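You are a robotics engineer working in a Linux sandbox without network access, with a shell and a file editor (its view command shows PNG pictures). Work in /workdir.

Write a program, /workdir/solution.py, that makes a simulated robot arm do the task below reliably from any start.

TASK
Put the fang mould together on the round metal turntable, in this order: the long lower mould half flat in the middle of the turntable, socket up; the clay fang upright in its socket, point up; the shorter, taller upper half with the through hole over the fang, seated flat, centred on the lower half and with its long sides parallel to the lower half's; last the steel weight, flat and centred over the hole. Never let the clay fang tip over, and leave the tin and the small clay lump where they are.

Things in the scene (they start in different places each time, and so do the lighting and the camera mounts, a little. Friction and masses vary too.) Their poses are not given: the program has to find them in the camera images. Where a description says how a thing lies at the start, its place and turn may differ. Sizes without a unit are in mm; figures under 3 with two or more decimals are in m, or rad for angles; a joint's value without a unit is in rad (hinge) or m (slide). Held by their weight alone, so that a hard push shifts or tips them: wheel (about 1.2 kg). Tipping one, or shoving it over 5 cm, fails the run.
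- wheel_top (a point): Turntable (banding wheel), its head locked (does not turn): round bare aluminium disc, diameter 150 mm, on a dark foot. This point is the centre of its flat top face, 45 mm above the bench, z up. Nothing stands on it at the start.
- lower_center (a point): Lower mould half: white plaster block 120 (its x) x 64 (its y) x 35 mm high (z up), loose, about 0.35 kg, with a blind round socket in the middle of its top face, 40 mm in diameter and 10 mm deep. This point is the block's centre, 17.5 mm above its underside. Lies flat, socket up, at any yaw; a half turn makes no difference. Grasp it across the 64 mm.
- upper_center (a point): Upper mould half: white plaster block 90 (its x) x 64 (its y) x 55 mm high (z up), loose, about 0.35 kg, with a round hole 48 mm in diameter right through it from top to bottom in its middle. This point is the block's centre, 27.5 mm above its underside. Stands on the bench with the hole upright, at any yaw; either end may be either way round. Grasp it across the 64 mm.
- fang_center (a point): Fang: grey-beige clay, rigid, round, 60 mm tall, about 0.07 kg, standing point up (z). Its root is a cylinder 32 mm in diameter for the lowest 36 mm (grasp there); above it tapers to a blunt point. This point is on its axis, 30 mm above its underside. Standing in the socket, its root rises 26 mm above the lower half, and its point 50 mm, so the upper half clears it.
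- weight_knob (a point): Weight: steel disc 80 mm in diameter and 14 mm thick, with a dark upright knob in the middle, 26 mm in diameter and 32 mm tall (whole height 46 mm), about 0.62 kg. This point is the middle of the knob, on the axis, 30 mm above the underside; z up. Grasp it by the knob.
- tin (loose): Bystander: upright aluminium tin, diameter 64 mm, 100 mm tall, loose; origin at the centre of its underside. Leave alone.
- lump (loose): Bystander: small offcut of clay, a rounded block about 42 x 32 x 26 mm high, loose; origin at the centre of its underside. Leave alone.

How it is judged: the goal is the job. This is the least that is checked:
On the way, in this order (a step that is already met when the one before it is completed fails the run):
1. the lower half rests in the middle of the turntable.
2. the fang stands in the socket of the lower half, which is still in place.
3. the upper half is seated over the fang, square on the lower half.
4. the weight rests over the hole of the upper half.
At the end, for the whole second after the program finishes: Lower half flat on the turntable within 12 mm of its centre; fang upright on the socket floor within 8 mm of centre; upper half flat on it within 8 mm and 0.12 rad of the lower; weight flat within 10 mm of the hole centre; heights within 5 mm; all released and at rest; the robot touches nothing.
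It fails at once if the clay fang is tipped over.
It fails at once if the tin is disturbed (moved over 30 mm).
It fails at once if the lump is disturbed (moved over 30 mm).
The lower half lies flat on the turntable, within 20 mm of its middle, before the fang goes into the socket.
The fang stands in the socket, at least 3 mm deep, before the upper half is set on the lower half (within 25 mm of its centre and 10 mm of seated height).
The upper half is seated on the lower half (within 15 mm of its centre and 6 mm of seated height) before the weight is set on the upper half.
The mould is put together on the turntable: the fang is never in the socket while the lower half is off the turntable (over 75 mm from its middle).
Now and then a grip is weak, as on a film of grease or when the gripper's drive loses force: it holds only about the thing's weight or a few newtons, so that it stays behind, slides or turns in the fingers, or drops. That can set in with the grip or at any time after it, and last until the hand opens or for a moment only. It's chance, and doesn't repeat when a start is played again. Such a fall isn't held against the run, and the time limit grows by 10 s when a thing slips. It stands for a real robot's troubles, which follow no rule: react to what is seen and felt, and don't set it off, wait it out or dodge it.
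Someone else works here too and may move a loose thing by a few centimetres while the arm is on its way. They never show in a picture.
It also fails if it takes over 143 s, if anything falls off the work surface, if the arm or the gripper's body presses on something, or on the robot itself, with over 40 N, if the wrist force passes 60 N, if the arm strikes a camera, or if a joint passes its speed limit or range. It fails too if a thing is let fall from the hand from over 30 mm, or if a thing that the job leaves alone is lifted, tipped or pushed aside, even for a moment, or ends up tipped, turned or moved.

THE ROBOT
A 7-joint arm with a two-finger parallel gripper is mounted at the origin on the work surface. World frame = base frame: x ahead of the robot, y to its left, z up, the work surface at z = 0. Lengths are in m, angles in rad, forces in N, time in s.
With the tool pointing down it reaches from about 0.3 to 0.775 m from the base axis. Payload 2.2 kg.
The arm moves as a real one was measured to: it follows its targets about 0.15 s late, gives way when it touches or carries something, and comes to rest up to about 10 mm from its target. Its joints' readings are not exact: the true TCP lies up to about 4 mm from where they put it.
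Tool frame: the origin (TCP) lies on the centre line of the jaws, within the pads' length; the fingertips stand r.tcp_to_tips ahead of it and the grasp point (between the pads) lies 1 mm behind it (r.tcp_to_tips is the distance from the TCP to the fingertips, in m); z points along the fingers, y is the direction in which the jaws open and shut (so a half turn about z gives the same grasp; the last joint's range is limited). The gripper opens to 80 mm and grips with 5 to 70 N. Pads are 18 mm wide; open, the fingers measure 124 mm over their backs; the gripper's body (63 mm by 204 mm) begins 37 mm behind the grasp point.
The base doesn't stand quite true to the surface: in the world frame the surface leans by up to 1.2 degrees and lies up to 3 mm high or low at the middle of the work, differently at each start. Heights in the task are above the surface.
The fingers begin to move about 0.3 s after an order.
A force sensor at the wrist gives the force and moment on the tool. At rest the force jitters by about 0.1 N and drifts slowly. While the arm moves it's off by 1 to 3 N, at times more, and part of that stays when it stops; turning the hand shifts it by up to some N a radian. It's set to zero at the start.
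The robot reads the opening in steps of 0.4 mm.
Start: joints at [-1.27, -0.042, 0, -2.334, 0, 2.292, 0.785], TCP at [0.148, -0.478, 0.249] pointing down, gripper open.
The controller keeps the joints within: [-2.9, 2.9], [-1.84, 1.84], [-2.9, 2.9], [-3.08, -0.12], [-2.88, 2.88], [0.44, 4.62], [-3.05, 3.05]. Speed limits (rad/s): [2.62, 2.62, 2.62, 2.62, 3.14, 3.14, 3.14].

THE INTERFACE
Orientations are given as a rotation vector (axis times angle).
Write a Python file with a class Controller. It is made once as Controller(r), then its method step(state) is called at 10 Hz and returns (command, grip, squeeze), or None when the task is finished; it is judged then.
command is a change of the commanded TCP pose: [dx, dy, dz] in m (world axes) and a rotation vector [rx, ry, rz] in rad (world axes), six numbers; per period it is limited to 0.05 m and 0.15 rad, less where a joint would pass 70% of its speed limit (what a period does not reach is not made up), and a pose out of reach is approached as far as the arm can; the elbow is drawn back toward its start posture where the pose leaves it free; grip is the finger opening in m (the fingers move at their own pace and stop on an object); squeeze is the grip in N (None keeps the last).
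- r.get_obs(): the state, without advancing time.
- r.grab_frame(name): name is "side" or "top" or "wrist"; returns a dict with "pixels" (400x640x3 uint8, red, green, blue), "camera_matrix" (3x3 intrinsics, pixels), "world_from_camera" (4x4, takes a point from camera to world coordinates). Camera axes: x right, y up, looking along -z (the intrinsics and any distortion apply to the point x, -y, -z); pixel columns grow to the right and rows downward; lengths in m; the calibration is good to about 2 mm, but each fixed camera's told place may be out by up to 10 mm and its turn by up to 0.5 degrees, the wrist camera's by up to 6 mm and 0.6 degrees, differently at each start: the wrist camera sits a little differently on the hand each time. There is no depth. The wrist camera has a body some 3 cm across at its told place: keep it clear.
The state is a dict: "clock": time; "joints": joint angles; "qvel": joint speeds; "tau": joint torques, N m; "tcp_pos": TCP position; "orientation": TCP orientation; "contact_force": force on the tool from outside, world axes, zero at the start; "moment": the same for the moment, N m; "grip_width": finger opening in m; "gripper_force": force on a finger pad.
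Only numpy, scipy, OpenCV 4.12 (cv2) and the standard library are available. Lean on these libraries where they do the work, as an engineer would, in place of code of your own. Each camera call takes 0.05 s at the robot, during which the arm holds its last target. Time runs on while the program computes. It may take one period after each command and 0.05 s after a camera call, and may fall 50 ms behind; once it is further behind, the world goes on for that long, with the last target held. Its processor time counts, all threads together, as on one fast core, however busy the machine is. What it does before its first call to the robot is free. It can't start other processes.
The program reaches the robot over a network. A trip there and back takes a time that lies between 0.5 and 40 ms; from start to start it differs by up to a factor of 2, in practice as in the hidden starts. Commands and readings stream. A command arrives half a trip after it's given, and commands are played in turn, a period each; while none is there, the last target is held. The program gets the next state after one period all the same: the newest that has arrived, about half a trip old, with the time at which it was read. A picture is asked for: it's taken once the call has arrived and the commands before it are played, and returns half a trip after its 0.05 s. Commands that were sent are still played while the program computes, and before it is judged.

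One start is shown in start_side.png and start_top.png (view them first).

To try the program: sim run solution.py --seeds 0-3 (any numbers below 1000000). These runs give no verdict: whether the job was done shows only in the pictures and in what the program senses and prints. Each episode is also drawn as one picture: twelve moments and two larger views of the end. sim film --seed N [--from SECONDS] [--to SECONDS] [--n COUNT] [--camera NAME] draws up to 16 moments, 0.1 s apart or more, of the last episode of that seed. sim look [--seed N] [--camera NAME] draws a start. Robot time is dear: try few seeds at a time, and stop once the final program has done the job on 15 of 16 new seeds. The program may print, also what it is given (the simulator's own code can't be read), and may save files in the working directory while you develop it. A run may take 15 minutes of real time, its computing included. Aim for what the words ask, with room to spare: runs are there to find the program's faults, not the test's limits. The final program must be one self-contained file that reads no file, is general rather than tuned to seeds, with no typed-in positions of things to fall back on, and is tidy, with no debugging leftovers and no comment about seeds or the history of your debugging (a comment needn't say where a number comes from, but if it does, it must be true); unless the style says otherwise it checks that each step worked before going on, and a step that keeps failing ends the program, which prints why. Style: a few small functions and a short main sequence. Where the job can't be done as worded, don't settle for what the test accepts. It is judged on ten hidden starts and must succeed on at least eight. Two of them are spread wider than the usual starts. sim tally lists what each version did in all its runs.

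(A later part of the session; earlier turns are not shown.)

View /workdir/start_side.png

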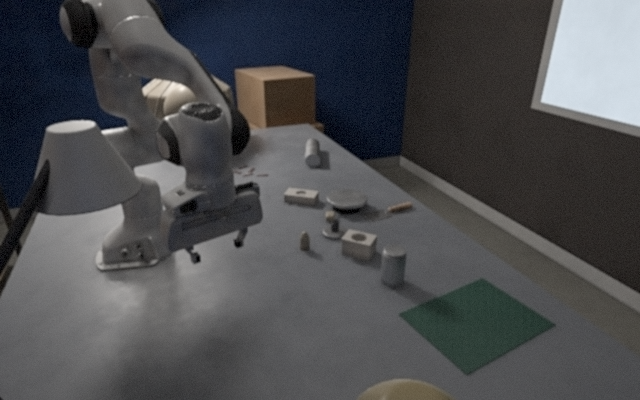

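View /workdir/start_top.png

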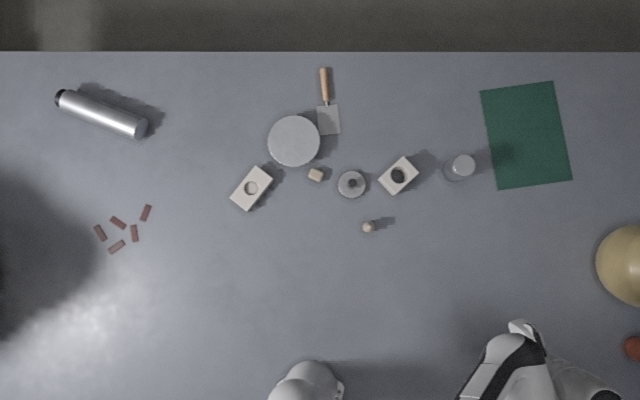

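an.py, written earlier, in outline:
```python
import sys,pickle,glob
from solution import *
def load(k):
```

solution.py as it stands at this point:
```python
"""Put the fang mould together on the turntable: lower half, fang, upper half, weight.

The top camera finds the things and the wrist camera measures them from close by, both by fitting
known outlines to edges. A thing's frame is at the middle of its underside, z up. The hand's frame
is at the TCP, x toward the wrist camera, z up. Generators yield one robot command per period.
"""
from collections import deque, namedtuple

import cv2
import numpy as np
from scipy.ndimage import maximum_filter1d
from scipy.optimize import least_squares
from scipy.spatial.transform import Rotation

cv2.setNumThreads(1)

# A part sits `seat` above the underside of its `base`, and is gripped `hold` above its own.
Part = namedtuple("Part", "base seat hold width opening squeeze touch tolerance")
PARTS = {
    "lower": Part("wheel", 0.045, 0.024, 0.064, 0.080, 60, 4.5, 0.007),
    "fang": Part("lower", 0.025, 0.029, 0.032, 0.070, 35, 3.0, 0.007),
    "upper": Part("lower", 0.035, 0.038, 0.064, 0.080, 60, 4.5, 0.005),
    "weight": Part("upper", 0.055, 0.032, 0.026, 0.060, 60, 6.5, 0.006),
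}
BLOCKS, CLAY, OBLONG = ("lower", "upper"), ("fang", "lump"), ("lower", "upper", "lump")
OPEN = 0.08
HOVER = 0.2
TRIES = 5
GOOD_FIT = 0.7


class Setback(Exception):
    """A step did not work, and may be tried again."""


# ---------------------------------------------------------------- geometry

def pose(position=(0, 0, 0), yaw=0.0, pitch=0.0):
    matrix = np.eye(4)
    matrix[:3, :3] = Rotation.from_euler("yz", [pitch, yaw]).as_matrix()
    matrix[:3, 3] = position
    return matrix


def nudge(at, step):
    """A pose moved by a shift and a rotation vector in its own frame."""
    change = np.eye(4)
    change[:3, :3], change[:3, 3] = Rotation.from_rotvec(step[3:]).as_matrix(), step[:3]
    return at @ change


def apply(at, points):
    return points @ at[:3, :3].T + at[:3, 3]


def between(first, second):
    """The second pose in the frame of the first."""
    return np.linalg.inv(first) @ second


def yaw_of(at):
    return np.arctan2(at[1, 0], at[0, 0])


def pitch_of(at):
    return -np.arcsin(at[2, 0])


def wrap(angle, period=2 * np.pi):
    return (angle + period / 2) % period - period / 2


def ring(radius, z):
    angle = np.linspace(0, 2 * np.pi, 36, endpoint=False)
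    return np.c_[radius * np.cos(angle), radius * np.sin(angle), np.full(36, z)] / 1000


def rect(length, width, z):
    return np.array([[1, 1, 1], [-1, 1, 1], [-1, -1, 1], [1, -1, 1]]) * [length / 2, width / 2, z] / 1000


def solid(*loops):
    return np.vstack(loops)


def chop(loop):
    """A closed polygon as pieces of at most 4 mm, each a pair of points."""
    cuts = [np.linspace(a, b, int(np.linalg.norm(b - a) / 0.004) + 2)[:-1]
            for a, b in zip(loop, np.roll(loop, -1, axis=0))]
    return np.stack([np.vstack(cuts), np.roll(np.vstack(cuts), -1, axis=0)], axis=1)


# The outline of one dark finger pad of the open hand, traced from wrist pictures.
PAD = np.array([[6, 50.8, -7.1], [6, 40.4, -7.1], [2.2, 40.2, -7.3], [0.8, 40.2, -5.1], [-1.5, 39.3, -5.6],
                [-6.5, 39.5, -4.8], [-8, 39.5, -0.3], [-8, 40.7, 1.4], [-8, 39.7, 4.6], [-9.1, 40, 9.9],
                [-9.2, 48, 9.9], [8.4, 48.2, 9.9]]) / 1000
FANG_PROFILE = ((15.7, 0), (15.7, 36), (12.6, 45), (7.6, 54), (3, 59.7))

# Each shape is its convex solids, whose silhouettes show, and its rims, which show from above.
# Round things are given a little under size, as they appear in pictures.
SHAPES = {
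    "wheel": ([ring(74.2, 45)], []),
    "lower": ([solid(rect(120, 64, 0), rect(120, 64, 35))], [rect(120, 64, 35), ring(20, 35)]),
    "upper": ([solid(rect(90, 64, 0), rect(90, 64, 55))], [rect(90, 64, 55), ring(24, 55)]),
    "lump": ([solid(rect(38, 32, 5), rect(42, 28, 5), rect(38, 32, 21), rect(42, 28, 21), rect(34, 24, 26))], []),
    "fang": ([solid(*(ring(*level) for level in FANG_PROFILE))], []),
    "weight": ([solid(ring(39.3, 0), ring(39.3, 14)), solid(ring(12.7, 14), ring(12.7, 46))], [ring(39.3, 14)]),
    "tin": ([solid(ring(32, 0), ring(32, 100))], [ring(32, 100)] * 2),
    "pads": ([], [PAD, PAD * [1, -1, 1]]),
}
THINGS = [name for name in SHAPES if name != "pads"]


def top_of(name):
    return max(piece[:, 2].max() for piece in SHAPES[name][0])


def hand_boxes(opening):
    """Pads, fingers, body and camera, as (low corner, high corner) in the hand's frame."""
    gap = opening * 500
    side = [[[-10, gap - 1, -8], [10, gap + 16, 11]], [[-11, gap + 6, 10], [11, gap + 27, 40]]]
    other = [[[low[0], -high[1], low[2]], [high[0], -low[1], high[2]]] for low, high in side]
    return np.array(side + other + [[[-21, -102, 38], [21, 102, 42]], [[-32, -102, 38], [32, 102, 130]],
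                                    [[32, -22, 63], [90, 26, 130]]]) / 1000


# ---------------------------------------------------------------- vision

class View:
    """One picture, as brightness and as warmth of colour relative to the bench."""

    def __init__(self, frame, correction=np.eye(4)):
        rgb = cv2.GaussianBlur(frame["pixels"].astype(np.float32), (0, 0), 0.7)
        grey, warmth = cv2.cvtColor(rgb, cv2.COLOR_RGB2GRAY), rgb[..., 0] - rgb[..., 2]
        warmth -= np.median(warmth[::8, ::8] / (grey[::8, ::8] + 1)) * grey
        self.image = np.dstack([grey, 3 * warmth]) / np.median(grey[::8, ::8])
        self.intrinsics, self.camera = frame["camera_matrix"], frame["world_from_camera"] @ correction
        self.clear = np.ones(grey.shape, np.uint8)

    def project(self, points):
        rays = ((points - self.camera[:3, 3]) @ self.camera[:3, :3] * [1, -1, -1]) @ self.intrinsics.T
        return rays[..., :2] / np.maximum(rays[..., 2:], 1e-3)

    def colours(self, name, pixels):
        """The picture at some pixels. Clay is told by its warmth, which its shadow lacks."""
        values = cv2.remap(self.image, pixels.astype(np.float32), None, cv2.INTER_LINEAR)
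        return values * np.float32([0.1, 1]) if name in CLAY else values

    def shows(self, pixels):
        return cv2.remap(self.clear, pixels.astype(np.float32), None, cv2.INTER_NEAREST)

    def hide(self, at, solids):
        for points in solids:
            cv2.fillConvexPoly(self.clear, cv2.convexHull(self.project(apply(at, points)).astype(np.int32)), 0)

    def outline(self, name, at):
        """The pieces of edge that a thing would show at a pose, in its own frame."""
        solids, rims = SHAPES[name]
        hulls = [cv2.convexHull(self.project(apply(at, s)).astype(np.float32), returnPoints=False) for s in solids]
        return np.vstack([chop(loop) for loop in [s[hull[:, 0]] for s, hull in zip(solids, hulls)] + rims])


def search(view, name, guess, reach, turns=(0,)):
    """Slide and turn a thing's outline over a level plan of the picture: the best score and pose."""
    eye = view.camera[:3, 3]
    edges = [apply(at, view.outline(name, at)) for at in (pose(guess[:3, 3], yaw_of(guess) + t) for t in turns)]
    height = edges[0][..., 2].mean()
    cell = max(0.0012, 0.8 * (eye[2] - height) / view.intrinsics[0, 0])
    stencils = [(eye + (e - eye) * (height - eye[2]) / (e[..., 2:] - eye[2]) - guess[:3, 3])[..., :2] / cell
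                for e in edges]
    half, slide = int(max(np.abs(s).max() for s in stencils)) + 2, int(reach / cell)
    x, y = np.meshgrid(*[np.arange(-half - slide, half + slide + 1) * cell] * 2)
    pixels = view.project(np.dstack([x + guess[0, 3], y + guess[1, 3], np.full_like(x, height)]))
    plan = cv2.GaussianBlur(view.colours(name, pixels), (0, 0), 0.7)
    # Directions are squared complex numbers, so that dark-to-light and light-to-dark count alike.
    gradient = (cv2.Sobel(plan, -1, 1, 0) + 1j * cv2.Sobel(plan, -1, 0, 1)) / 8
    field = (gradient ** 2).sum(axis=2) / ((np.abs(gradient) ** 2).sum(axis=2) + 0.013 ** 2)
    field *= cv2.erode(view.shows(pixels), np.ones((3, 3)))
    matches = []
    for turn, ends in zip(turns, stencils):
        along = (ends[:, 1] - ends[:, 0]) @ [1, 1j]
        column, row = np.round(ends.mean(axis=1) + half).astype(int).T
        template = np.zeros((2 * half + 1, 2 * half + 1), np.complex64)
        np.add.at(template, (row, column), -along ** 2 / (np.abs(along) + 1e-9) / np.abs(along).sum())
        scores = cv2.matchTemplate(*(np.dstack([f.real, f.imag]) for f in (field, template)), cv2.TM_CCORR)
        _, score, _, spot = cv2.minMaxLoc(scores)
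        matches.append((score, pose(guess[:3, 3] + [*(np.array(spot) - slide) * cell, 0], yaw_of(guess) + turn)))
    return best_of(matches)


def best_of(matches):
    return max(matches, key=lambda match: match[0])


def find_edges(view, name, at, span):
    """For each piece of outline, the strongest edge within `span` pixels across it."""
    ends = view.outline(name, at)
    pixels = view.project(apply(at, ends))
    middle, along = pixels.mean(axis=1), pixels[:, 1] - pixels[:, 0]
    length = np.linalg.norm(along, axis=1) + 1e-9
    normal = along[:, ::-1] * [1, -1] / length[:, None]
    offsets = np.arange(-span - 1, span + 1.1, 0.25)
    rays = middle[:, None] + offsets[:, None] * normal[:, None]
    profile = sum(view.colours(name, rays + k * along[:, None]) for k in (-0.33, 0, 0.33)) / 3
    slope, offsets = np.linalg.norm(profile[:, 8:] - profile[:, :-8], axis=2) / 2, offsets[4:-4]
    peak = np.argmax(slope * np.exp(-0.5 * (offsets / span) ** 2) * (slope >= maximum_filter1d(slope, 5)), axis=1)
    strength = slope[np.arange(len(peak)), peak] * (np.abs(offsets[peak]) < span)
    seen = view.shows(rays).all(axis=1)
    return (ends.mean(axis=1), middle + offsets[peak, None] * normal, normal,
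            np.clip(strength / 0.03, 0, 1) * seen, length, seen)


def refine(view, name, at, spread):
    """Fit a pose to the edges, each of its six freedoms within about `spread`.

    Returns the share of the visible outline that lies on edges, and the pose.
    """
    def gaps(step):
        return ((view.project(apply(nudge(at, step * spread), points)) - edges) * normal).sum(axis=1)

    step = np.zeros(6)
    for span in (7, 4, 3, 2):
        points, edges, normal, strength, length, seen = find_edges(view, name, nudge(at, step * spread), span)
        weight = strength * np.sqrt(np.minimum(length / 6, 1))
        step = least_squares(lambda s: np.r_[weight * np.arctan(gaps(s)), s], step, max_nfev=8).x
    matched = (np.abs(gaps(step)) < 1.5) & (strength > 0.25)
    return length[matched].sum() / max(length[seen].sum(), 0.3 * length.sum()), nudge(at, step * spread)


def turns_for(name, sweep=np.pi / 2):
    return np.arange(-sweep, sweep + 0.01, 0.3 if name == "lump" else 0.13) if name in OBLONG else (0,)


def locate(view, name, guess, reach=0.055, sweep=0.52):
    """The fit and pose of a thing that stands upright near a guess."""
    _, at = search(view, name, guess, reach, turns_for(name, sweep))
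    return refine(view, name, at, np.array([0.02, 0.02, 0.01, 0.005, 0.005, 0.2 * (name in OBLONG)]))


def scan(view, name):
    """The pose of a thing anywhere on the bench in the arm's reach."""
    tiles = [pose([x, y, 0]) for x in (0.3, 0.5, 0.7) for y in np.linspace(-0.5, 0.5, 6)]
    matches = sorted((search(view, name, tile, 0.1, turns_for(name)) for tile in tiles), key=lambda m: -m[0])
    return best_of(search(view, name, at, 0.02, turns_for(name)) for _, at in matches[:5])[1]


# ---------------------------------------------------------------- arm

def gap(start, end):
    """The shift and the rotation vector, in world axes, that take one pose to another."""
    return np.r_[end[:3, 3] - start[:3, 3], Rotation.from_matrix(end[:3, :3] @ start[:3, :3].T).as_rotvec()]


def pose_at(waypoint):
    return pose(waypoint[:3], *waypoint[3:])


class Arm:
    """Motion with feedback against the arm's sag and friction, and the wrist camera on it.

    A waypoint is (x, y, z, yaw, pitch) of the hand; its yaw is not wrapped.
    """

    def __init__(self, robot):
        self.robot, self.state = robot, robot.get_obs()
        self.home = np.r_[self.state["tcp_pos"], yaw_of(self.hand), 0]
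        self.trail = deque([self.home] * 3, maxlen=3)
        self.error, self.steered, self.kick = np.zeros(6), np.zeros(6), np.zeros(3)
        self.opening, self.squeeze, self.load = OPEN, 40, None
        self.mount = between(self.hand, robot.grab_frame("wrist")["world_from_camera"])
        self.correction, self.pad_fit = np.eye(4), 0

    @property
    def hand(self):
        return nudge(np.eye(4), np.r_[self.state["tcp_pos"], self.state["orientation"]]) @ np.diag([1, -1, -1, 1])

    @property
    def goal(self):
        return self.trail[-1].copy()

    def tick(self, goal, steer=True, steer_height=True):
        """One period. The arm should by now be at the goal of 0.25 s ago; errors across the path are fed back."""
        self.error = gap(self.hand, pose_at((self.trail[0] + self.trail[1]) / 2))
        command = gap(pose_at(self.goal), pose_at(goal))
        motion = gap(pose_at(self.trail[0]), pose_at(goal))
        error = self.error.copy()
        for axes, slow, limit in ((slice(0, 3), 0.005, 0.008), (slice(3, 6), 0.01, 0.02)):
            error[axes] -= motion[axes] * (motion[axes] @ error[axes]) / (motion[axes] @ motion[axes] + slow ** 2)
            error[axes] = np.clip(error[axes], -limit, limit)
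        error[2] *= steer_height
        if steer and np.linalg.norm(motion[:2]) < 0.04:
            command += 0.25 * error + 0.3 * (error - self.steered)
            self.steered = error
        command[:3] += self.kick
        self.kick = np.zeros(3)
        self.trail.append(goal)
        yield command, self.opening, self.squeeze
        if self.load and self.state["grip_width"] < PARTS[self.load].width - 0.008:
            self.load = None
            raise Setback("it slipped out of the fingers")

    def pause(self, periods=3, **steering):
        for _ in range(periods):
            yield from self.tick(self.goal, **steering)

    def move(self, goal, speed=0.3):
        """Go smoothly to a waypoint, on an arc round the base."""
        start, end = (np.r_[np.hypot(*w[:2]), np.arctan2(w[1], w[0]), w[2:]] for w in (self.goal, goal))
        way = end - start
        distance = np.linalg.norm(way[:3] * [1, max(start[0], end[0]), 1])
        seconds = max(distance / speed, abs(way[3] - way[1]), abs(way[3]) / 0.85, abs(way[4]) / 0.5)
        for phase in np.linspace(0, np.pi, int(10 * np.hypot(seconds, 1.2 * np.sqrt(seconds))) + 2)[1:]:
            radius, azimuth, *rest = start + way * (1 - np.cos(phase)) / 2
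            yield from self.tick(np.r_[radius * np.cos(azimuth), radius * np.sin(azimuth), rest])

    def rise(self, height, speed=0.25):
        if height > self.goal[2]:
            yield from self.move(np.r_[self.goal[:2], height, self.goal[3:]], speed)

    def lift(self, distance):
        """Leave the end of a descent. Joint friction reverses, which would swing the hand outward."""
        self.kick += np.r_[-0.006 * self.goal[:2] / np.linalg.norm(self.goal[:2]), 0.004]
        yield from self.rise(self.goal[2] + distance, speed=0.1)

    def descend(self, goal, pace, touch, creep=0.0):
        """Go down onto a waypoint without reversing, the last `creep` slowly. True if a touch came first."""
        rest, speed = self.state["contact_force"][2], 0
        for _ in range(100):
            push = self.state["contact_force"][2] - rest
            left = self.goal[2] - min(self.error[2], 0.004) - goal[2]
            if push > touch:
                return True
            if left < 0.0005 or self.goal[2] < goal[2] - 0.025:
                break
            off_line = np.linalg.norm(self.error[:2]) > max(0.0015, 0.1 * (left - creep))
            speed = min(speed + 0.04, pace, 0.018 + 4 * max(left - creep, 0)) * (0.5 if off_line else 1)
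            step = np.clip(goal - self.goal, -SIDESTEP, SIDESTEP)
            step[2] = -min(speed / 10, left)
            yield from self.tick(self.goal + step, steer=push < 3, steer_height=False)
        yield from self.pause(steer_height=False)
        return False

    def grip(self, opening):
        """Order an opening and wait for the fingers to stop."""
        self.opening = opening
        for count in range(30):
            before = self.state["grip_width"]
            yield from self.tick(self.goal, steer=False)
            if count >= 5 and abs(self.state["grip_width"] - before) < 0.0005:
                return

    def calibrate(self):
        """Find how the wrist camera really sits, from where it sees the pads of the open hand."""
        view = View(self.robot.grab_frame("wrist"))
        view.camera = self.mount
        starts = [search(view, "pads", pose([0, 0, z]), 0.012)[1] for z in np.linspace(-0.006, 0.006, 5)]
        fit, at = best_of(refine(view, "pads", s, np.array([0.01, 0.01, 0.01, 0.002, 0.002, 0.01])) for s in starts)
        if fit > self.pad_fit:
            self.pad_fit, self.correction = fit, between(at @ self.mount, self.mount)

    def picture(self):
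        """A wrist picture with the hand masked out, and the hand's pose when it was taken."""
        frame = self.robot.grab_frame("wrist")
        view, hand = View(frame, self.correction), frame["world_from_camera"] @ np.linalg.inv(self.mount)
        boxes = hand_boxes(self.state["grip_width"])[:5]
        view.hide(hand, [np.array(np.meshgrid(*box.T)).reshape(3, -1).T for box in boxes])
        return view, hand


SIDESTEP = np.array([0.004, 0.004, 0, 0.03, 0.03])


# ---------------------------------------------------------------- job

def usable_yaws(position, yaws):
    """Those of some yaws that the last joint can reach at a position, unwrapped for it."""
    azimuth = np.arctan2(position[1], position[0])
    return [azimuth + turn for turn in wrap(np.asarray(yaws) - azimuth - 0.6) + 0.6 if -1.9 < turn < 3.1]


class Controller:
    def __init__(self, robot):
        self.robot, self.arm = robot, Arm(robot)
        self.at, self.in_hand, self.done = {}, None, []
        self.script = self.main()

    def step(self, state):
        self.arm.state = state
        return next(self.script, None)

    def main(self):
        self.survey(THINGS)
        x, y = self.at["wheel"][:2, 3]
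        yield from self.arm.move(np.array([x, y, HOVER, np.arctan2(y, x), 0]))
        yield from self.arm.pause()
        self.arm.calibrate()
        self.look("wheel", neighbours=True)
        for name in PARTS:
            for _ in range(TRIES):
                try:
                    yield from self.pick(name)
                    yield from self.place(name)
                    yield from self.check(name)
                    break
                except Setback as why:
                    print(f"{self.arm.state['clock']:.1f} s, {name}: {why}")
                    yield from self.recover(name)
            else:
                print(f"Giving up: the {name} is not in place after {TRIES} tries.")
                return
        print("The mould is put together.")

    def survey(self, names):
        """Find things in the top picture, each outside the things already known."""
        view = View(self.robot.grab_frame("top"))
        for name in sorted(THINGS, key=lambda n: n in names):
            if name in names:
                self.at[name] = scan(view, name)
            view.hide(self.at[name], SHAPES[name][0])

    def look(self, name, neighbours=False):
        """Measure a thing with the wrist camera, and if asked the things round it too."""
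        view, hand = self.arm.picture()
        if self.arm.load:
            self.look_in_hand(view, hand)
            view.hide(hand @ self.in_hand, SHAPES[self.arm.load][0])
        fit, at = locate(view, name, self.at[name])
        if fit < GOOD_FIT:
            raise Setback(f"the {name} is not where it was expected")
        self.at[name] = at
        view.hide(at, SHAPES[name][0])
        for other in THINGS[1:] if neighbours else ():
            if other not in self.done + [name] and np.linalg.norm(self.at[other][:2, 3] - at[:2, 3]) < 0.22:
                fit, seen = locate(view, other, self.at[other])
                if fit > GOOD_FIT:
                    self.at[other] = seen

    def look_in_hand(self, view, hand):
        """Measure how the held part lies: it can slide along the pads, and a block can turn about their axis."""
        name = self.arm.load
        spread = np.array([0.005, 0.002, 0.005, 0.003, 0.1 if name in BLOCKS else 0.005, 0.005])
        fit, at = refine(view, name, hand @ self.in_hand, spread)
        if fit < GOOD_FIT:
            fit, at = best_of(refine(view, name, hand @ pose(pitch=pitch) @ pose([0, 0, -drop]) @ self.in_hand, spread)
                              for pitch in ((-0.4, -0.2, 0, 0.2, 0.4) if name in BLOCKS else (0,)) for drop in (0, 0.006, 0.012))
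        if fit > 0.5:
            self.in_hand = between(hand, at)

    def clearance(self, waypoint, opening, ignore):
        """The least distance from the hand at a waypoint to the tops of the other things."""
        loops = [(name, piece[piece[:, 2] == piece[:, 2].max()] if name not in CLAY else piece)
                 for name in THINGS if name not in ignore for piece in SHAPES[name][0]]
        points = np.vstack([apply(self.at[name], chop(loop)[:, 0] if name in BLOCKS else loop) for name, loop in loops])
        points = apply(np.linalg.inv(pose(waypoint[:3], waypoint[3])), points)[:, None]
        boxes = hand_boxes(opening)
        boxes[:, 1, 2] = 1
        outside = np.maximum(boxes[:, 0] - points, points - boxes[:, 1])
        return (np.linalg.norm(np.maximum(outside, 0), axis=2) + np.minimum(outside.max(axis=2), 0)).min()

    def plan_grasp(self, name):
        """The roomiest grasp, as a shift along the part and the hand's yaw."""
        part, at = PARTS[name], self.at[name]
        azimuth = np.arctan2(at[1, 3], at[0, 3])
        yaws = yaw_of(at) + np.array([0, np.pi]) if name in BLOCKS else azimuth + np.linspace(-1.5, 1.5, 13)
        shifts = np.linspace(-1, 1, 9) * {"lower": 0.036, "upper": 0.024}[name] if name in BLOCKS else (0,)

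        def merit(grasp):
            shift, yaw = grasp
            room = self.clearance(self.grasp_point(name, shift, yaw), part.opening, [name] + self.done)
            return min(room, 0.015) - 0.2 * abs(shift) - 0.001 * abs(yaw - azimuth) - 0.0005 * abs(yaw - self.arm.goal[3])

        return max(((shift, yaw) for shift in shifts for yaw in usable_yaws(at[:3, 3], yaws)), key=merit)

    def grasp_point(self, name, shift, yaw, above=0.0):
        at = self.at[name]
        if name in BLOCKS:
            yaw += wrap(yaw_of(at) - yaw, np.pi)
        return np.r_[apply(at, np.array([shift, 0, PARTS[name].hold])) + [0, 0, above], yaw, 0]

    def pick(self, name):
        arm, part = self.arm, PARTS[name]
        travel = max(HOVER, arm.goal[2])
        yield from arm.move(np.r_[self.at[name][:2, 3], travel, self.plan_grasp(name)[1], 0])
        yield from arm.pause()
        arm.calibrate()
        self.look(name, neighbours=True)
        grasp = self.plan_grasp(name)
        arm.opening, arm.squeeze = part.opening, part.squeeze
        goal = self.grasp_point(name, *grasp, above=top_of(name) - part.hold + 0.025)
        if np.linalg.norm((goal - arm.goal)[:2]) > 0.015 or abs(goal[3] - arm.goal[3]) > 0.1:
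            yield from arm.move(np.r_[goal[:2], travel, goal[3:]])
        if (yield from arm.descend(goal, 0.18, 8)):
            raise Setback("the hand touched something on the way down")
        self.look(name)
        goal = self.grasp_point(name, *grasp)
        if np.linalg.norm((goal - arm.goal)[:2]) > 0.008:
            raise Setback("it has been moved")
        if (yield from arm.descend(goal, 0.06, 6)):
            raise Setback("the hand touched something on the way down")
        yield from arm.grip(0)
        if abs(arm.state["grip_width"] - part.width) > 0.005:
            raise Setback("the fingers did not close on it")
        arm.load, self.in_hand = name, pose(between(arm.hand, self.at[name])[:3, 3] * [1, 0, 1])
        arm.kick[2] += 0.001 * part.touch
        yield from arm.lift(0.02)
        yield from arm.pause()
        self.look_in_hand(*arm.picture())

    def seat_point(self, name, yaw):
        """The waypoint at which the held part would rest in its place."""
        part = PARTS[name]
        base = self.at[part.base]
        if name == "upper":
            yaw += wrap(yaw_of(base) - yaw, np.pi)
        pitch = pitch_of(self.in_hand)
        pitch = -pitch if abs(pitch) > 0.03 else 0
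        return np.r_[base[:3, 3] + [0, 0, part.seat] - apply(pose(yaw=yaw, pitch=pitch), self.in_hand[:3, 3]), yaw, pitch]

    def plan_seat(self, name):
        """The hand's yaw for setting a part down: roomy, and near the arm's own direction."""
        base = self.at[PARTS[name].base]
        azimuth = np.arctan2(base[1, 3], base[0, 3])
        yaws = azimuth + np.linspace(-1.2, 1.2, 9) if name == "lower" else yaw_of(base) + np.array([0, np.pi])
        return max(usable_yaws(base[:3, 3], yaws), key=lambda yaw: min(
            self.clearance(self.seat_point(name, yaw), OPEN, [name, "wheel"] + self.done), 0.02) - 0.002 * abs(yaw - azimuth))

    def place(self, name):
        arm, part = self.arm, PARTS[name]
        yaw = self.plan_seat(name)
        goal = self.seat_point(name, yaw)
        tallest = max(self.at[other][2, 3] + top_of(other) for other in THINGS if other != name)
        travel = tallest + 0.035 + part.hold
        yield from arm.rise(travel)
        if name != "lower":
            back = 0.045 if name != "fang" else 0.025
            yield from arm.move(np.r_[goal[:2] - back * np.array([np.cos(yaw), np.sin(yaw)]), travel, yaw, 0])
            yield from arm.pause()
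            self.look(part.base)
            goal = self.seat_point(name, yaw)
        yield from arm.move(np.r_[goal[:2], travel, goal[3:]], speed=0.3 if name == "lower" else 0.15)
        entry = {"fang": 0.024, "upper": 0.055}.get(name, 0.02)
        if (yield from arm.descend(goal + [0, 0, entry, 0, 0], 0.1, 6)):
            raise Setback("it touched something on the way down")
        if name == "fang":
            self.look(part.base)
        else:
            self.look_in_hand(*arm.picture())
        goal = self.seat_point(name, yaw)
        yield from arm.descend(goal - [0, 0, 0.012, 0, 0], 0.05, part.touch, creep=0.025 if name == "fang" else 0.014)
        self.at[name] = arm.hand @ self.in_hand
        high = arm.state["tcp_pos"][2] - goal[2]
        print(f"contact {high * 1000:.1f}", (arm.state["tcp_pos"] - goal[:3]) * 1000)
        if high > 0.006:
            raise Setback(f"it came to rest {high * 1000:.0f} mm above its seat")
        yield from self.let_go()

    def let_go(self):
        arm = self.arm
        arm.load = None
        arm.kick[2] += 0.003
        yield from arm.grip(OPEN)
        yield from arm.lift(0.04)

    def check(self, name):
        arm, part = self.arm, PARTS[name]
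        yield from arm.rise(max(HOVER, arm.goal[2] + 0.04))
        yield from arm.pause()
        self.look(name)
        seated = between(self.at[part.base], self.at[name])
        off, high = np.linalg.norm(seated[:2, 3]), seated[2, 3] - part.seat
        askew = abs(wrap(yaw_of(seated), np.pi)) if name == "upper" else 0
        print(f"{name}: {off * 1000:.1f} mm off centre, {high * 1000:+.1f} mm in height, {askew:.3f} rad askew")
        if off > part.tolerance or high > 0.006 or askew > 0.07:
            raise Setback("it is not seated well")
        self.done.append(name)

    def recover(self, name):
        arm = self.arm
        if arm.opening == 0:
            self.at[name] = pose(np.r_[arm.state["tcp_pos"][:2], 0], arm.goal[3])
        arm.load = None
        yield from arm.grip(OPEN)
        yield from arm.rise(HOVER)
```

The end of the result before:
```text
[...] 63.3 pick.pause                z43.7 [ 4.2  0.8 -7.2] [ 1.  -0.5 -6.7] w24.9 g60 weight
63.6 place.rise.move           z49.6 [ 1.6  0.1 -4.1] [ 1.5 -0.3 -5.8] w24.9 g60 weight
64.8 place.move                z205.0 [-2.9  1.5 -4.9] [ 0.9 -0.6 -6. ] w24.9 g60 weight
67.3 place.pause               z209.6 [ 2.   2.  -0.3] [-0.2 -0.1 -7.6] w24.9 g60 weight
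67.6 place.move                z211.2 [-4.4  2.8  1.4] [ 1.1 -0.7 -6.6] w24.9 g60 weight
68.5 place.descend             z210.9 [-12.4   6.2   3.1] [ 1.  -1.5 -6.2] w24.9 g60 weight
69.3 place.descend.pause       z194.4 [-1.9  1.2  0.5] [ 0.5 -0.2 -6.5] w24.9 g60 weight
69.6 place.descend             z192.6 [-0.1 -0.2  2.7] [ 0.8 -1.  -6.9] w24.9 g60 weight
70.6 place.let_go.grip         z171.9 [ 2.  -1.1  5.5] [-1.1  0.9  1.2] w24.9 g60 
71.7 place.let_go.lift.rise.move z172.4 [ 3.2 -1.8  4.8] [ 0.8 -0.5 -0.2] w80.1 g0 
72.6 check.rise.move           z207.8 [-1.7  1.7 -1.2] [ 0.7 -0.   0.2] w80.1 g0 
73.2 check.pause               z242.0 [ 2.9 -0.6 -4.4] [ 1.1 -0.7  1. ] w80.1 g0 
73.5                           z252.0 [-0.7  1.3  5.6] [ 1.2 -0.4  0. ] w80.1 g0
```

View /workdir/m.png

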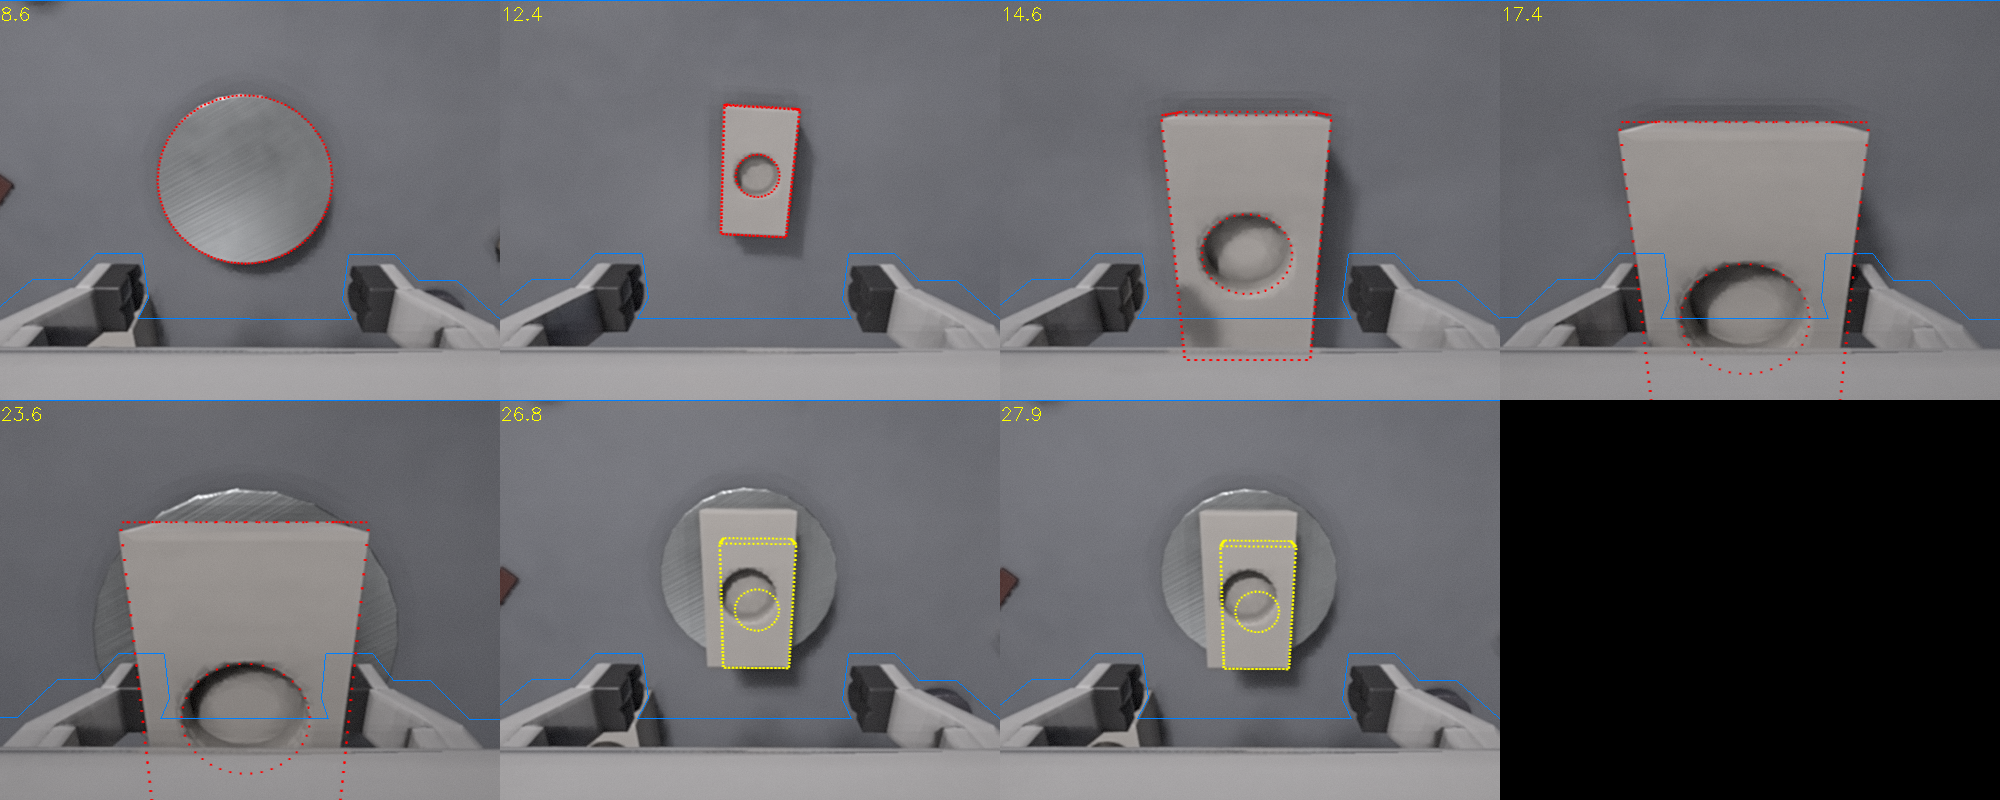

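```bash
cd /workdir; python3 - <<'E'
s=open('solution.py').read()
def rep(a,b):
    global s
    assert a in s,a
    s=s.replace(a,b)
rep('''    seen = view.shows(rays).all(axis=1)
    return (ends.mean(axis=1), middle + offsets[peak, None] * normal, normal,
            np.clip(strength / 0.03, 0, 1) * seen, length, seen)
''','''    edges, seen = middle + offsets[peak, None] * normal, view.shows(rays).all(axis=1)
    # An edge that lies nearer to another part of the outline belongs to that part.
    nearest, _ = KDTree(np.linspace(pixels[:, 0], pixels[:, 1], 9).reshape(-1, 2)).query(edges)
    own = nearest > np.abs(offsets[peak]) - 1
    return ends.mean(axis=1), edges, normal, np.clip(strength / 0.03, 0, 1) * seen * own, length, seen
''')
rep('from scipy.spatial.transform','from scipy.spatial import KDTree\nfrom scipy.spatial.transform')
rep('min(self.error[2], 0.004)','self.error[2]')
rep('reach=0.055, sweep=0.52):','reach=0.055, sweep=0.52, depth=0.01):')
rep('[0.02, 0.02, 0.01, 0.005','[0.02, 0.02, depth, 0.005')
rep('[[-21, -102, 38], [21, 102, 42]]','[[-17, -102, 37], [17, 102, 40]]')
s=s[:s.index('class Controller:')]
s+='''class Controller:
    def __init__(self, robot):
        self.robot, self.arm = robot, Arm(robot)
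        self.at, self.seated = {}, set()
        self.in_hand = self.picked_from = None
        self.script = self.main()

    def step(self, state):
        self.arm.state = state
        return next(self.script, None)

    def main(self):
        self.survey(THINGS)
        yield from self.measure_wheel()
        setbacks = 0
        while name := next((part for part in PARTS if part not in self.seated), None):
            try:
                yield from self.pick(name)
                yield from self.place(name)
                yield from self.check(name)
            except Setback as why:
                print(f"{self.arm.state['clock']:.1f} s, {name}: {why}")
                yield from self.free_hand()
                setbacks += 1
                if setbacks == MOST_SETBACKS or not (yield from self.find_again(name)):
                    print(f"Giving up on the {name}:", "too many setbacks." if setbacks == MOST_SETBACKS
                          else "it is nowhere to be seen standing upright.")
                    return
        print("The mould is put together.")

    # ------------------------------------------------------------ seeing

    def survey(self, names):
        """Find things in the top picture, each outside the things already known."""
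        view = View(self.robot.grab_frame("top"))
        for name in sorted(THINGS, key=lambda n: n in names):
            if name in names:
                self.at[name] = scan(view, name)
            view.hide(self.at[name], SHAPES[name][0])

    def hover(self, position, yaw, height=HOVER):
        yield from self.arm.move(np.r_[position[:2], max(height, self.arm.goal[2]), yaw, 0])
        yield from self.arm.pause()

    def measure_wheel(self):
        """Look at the turntable now: the lower half will hide it once it is in the hand."""
        position = self.at["wheel"][:3, 3]
        yield from self.hover(position, azimuth_of(position))
        self.arm.calibrate()
        self.at["wheel"] = locate(self.arm.picture()[0], "wheel", self.at["wheel"])[1]

    def look(self, name):
        """Measure a thing with the wrist camera, and the held part with it."""
        view, hand = self.arm.picture()
        if self.arm.load:
            self.look_in_hand(view, hand)
            view.hide(hand @ self.in_hand, SHAPES[self.arm.load][0])
        fit, at = locate(view, name, self.at[name])
        if fit < GOOD_FIT:
            raise Setback(f"the {name} is not where it was expected")
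        self.at[name] = at
        return view

    def look_around(self, name):
        """Measure a part, and what stands on the bench near it."""
        view, at = self.look(name), self.at[name]
        view.hide(at, SHAPES[name][0])
        bench = at[2, 3] if at[2, 3] < 0.025 else self.at["wheel"][2, 3]
        for other in set(THINGS) - self.seated - {name, "wheel"}:
            if np.linalg.norm(self.at[other][:2, 3] - at[:2, 3]) < 0.22:
                guess = pose([*self.at[other][:2, 3], bench], yaw_of(self.at[other]))
                fit, seen = locate(view, other, guess, depth=0.001)
                if fit > GOOD_FIT:
                    self.at[other] = seen

    def look_in_hand(self, view, hand):
        """Measure how the held part lies: it can slide along the pads, and a block can turn about their axis."""
        name = self.arm.load
        spread = np.array([0.003, 0.002, 0.003, 0.003, 0.03 if name in BLOCKS else 0.005, 0.005])
        fit, at = refine(view, name, hand @ self.in_hand, spread)
        if fit < GOOD_FIT:
            pitches = np.linspace(-0.45, 0.45, 7) if name in BLOCKS else (0,)
            slips = [pose(pitch=pitch) @ pose([0, 0, -drop]) for pitch in pitches for drop in (0, 0.006, 0.012)]
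            slipped = best_of(refine(view, name, hand @ slip @ self.in_hand, spread) for slip in slips)
            fit, at = best_of([(fit + 0.1, at), slipped])
        if fit > 0.55:
            self.in_hand = between(hand, at)

    def find_again(self, name):
        """After a setback, look for a part below the hand, and failing that from the top camera."""
        if (yield from self.find_below(name)):
            return True
        yield from self.arm.move(self.arm.home)
        yield from self.arm.pause()
        self.survey([name])
        return (yield from self.find_below(name))

    def find_below(self, name):
        """Look widely round a part's last place, at each height on which it could have come to rest."""
        position = self.at[name][:3, 3]
        yield from self.hover(position, azimuth_of(position), HOVER + 0.04)
        view, _ = self.arm.picture()
        for other in set(THINGS) - self.seated - {name, "wheel"}:
            view.hide(self.at[other], SHAPES[other][0])
        base, wheel = self.at[PARTS[name].base], self.at["wheel"]
        levels = [0, wheel[2, 3] + top_of("wheel"), base[2, 3] + PARTS[name].seat]
        fit, self.at[name] = best_of(locate(view, name, pose([*position[:2], z]), 0.12, np.pi / 2) for z in levels)
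        return fit > GOOD_FIT

    # ------------------------------------------------------------ planning

    def clearance(self, name, waypoint, opening):
        """The least distance to other things of the hand, where it holds a part at a waypoint."""
        floor = waypoint[2] - PARTS[name].hold + 0.015
        points = np.vstack([apply(self.at[other], CRESTS[other]) for other in THINGS if other != name])
        points = apply(np.linalg.inv(pose_at(waypoint)), points[points[:, 2] > floor])[:, None]
        boxes = hand_boxes(opening)
        boxes[:, 1, 2] = 1
        outside = np.maximum(boxes[:, 0] - points, points - boxes[:, 1])
        return (np.linalg.norm(np.maximum(outside, 0), axis=2) + np.minimum(outside.max(axis=2), 0)).min(initial=1)

    def grasp_point(self, name, shift, yaw):
        at = self.at[name]
        if name in BLOCKS:
            yaw += wrap(yaw_of(at) - yaw, np.pi)
        return np.r_[apply(at, np.r_[shift, PARTS[name].hold]), yaw, 0]

    def plan_grasp(self, name):
        """A roomy grasp, as a shift from the part's middle and the hand's yaw."""
        part, at = PARTS[name], self.at[name]
        azimuth = azimuth_of(at[:3, 3])
        yaws, shifts = azimuth + np.linspace(-1.5, 1.5, 13), [(0, 0)]
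        if name in BLOCKS:
            yaws, most = yaw_of(at) + np.array([0, np.pi]), 0.048 if name == "lower" else 0.032
            shifts = [(x, y) for x in np.linspace(-most, most, 9) for y in (-0.004, 0, 0.004)]

        def merit(grasp):
            shift, yaw = grasp
            room = min(self.clearance(name, self.grasp_point(name, shift, yaw), part.opening), 0.012)
            return room - np.abs(shift) @ [0.12, 0.5] - 0.001 * abs(yaw - azimuth) - 0.0005 * abs(yaw - self.arm.goal[3])

        return max(((shift, yaw) for yaw in usable_yaws(at[:3, 3], yaws) for shift in shifts), key=merit)

    def seat_point(self, name, yaw):
        """The waypoint at which the held part would rest level in its place."""
        base = self.at[PARTS[name].base]
        if name == "upper":
            yaw += wrap(yaw_of(base) - yaw, np.pi)
        pitch = pitch_of(self.in_hand)
        pitch = -pitch if abs(pitch) > 0.04 else 0
        seat = base[:3, 3] + [0, 0, PARTS[name].seat]
        return np.r_[seat - apply(pose(yaw=yaw, pitch=pitch), self.in_hand[:3, 3]), yaw, pitch]

    def plan_seat(self, name):
        """The hand's yaw for setting a part down: roomy, and near the arm's own direction."""
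        base = self.at[PARTS[name].base]
        azimuth = azimuth_of(base[:3, 3])
        yaws = azimuth + np.linspace(-1.2, 1.2, 9) if name == "lower" else yaw_of(base) + np.array([0, np.pi])

        def merit(yaw):
            return min(self.clearance(name, self.seat_point(name, yaw), OPEN), 0.02) - 0.002 * abs(yaw - azimuth)

        return max(usable_yaws(base[:3, 3], yaws), key=merit)

    def carry_height(self, name):
        tallest = max(self.at[other][2, 3] + top_of(other) for other in THINGS if other != name)
        return tallest + 0.035 + PARTS[name].hold

    # ------------------------------------------------------------ steps

    def approach(self, goal, pace, touch):
        if (yield from self.arm.descend(goal, pace, touch)):
            raise Setback("something was touched on the way down")

    def reach_for(self, name):
        """Bring the open fingers round a part, looking at it from high up and again from close by."""
        arm = self.arm
        yield from self.hover(self.at[name][:3, 3], self.plan_grasp(name)[1])
        arm.calibrate()
        self.look_around(name)
        grasp = self.plan_grasp(name)
        goal = self.grasp_point(name, *grasp)
        print("room",name,grasp[0],round(self.clearance(name,goal,PARTS[name].opening),3))
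        arm.opening = PARTS[name].opening
        if np.linalg.norm((goal - arm.goal)[:2]) > 0.015 or abs(goal[3] - arm.goal[3]) > 0.1:
            yield from self.hover(goal, goal[3])
        yield from self.approach(goal + UP * (top_of(name) - PARTS[name].hold + 0.025), 0.18, 8)
        self.look(name)
        goal = self.grasp_point(name, *grasp)
        if np.linalg.norm((goal - arm.goal)[:2]) > 0.008:
            raise Setback("it has been moved")
        yield from self.approach(goal, 0.06, 6)

    def pick(self, name):
        arm, part = self.arm, PARTS[name]
        yield from self.reach_for(name)
        arm.squeeze = part.squeeze
        yield from arm.grip(0)
        if abs(arm.state["grip_width"] - part.width) > 0.005:
            raise Setback("the fingers did not close on it")
        gripped = pose(between(arm.hand, self.at[name])[:3, 3] * [1, 0, 1])
        arm.load, self.in_hand, self.picked_from = name, gripped, np.r_[arm.state["tcp_pos"], arm.goal[3:]]
        arm.kick[2] += 0.001 * part.touch
        yield from arm.lift(0.02)
        yield from arm.pause()
        self.look_in_hand(*arm.picture())
        if gripped[2, 3] - self.in_hand[2, 3] > 0.005 or abs(pitch_of(self.in_hand)) > 0.1:
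            raise Setback("it slides in the fingers")

    def carry(self, name, yaw):
        """Take the held part over its place, stopping short to see that what it goes on is still seated."""
        arm, base, height = self.arm, PARTS[name].base, self.carry_height(name)
        yield from arm.rise(height)
        speed = 0.22 if name == "fang" else 0.3
        if base in PARTS:
            short = (0.025 if name == "fang" else 0.045) * np.array([np.cos(yaw), np.sin(yaw)])
            yield from arm.move(np.r_[self.seat_point(name, yaw)[:2] - short, height, yaw, 0], speed)
            yield from arm.pause()
            self.look(base)
            self.judge(base, slack=0.003)
            speed = 0.15
        goal = self.seat_point(name, yaw)
        yield from arm.move(np.r_[goal[:2], height, goal[3:]], speed)

    def place(self, name):
        arm, part, yaw = self.arm, PARTS[name], self.plan_seat(name)
        yield from self.carry(name, yaw)
        yield from self.approach(self.seat_point(name, yaw) + UP * part.entry, 0.1, 6)
        if name == "fang":
            self.look(part.base)
        else:
            self.look_in_hand(*arm.picture())
        goal = self.seat_point(name, yaw)
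        if np.linalg.norm((goal - arm.goal)[:2]) > 0.004 or abs(goal[4] - arm.goal[4]) > 0.06:
            yield from arm.move(goal + UP * part.entry, 0.05)
        touched = yield from arm.descend(goal - UP * 0.012, 0.05, part.touch, creep=0.025 if name == "fang" else 0.018)
        high = arm.state["tcp_pos"][2] - goal[2]
        print(f"contact {touched} {high * 1000:.1f}", (arm.state["tcp_pos"] - goal[:3]) * 1000)
        if high > (0.0065 if name == "fang" else 0.012):
            raise Setback(f"it came to rest {high * 1000:.0f} mm above its seat")
        self.at[name] = pose(self.at[part.base][:3, 3] + [0, 0, part.seat], yaw)
        yield from self.let_go()

    def let_go(self):
        self.arm.load = None
        self.arm.kick[2] += 0.003
        yield from self.arm.grip(OPEN)
        yield from self.arm.lift(0.04)

    def check(self, name):
        yield from self.arm.rise(max(HOVER, self.arm.goal[2] + 0.04))
        yield from self.arm.pause()
        self.look(name)
        print(f"{name} seated, {self.judge(name) * 1000:.1f} mm off centre")
        self.seated.add(name)

    def judge(self, name, slack=0.0):
        """How far a part was last seen from the middle of its seat. A bad seat is a setback."""
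        part = PARTS[name]
        lie = between(self.at[part.base], self.at[name])
        off, high = np.linalg.norm(lie[:2, 3]), lie[2, 3] - part.seat
        askew = abs(wrap(yaw_of(lie), np.pi)) if name == "upper" else 0
        if off > part.tolerance + slack or high > 0.007 or askew > 0.07:
            self.seated.discard(name)
            raise Setback(f"the {name} is {off * 1000:.0f} mm off centre, {high * 1000:.0f} mm high, {askew:.2f} rad askew")
        return off

    def put_back(self, name):
        """Set the held part down where it was picked up."""
        arm, spot = self.arm, self.picked_from
        if np.linalg.norm((spot - arm.goal)[:2]) > 0.01:
            yield from arm.lift(0.02)
            yield from arm.rise(self.carry_height(name))
            yield from arm.move(np.r_[spot[:2], arm.goal[2], spot[3:]])
            yield from arm.descend(spot + UP * 0.03, 0.1, 6)
        yield from arm.descend(spot - UP * 0.005, 0.04, PARTS[name].touch, creep=0.01)

    def free_hand(self):
        """End up with an empty, open hand above everything."""
        arm = self.arm
        try:
            if arm.load:
                yield from self.put_back(arm.load)
        except Setback as why:
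            print(why)
        if arm.dropped:
            self.at[arm.dropped[0]], arm.dropped = pose(arm.dropped[1]), None
            yield from arm.pause()
        yield from self.let_go()
        yield from arm.rise(HOVER)
'''
rep('''            self.load = None
            raise''','''            self.load, self.dropped = None, (self.load, self.state["tcp_pos"])
            raise''')
rep('self.opening, self.squeeze, self.load = OPEN, 40, None','self.opening, self.squeeze, self.load, self.dropped = OPEN, 40, None, None')
rep('\n\nSIDESTEP = np.array([0.004, 0.004, 0, 0.03, 0.03])\n','')
rep('TRIES = 5\n','UP = np.array([0, 0, 1, 0, 0])\nSIDESTEP = np.array([0.004, 0.004, 0, 0.03, 0.03])\nMOST_SETBACKS = 6\n')
rep('squeeze touch tolerance','squeeze entry touch tolerance')
rep('60, 4.5, 0.007','60, 0.025, 4.5, 0.007');rep('60, 4.5, 0.005','60, 0.055, 4.5, 0.005');rep('35, 3.0','35, 0.024, 3.0');rep('60, 6.5','60, 0.020, 6.5')
rep('''def pitch_of''','''def azimuth_of(position):
    return np.arctan2(position[1], position[0])


def pitch_of''')
rep('azimuth = np.arctan2(position[1], position[0])','azimuth = azimuth_of(position)')
rep('np.arctan2(w[1], w[0])','azimuth_of(w)')
rep('''if name != "pads"]
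''','''if name != "pads"]
# Points on the edges of each thing that a descending hand would meet first.
CRESTS = {name: chop(SHAPES[name][1][0])[:, 0] if name in BLOCKS else np.vstack(SHAPES[name][0]) for name in THINGS}
''')
open('solution.py','w').write(s)
E
cat > t8.py <<'E'
from an import *
for fn in sorted(glob.glob('data/r*.pk')):
    D=pickle.load(open(fn,'rb'));o='';oh=''
    for i,n,q,a,cam,cl,at0,sp in D['fits']:
        if n=='pads': continue
        t,cn,f,w=D['frames'][i];v=View(f);v.camera=cam;v.clear=np.unpackbits(cl).reshape(400,640)
        if sp[1]<.005:
            q2,b=refine(v,n,at0,np.array([0.003, 0.002, 0.003, 0.003, 0.03 if n in BLOCKS else 0.005, 0.005]))
            oh+=f" {n[0]}:{q2:.2f}/{np.degrees(pitch_of(b)):.1f}/{(b-at0)[2,3]*1e3:.1f}"
        else:
            q2,b=refine(v,n,at0,np.array([0.02, 0.02, .01, 0.005, 0.005, 0.2 * (n in OBLONG)]));o+=f" {n[:2]}{q2*100:.0f}"
    print(fn[-7:],o,'\n   ',oh)
E
python3 t8.py
```

```text
7712.pk  wh91 lo99 lu84 we87 lo83 lo94 fa93 fa96 lo91 lo90 fa80 fa84 wh71 fa72 lo94 lo81 fa71 up88 lu82 up91 lo93 up78 we90 lu90 ti53 we79 up89 we86 
     l:0.86/0.8/0.1 l:0.90/0.7/-0.4 f:0.83/-0.1/2.2 f:0.74/1.4/0.4 f:0.85/-0.2/1.3 f:0.88/0.1/1.5 f:0.91/-1.1/1.7 f:0.90/0.4/1.6 u:0.85/1.0/-0.0 u:0.79/2.3/-0.0 w:0.71/0.3/2.6 w:0.76/6.8/1.6
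0243.pk  wh100 fa59 ti63 lo92 lu76 lo91 lo91 fa100 wh91 fa100 lo98 lo91 fa93 up98 up93 lo98 up95 we86 lu85 we83 up87 we78 
     l:0.91/0.3/-0.2 l:0.88/0.9/0.1 f:0.87/0.0/2.7 f:0.83/2.6/1.3 f:0.81/0.6/-0.4 u:0.78/0.1/-0.1 u:0.77/0.3/-0.2 w:0.73/0.3/0.2 w:0.85/-2.5/3.8
7504.pk  wh100 lo92 lo90 lu72 ti93 lo81 lo93 fa100 up97 fa98 lo92 lo93 fa89 up99 lu89 we81 up80 lo95 up93 we88 lu88 we86 up80 we77 
     l:0.83/0.5/-0.1 l:0.88/1.2/-0.3 f:0.87/-0.7/0.3 f:0.78/0.8/0.4 f:0.92/0.1/-0.4 u:0.84/0.4/-0.5 u:0.85/1.5/-0.1 u:0.87/0.5/-0.0 w:0.80/-0.9/0.9 w:0.93/0.2/1.5 w:0.93/-0.5/-0.0
8511.pk  wh98 up87 lu68 fa93 we84 lo98 up94 lo81 lo91 fa100 lu84 we79 fa96 lo95 lo93 fa89 up95 lu0 up92 lo96 up94 we92 we77 up79 we75 
     l:0.83/-0.5/-0.5 l:0.82/0.4/0.3 f:0.89/-0.8/-0.4 f:0.86/1.3/-0.8 f:0.81/0.1/-0.2 u:0.83/-0.0/-0.0 u:0.79/1.3/0.2 u:0.76/1.5/0.1 w:0.87/-1.0/0.6 w:0.79/-0.5/1.6 w:0.87/0.1/-1.3
0988.pk  wh99 lo98 lo83 lo55 lo55 lo55 lo54 
     l:0.81/3.3/2.3 l:0.82/0.1/-0.1
0344.pk  wh100 ti91 lo100 lu76 ti46 lo90 lo90 fa98 fa96 lo96 lo91 fa96 up99 lu93 we88 up88 lo95 up96 we86 we85 up86 we77 
     l:0.90/1.3/0.5 l:0.85/1.2/-0.3 f:0.84/-0.8/1.6 f:0.80/0.5/0.1 f:0.79/0.5/-1.3 u:0.87/0.8/-0.5 u:0.84/1.1/0.0 u:0.85/1.6/-0.1 w:0.85/-0.8/-0.5 w:0.85/-0.1/1.0 w:0.89/0.4/0.1
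```

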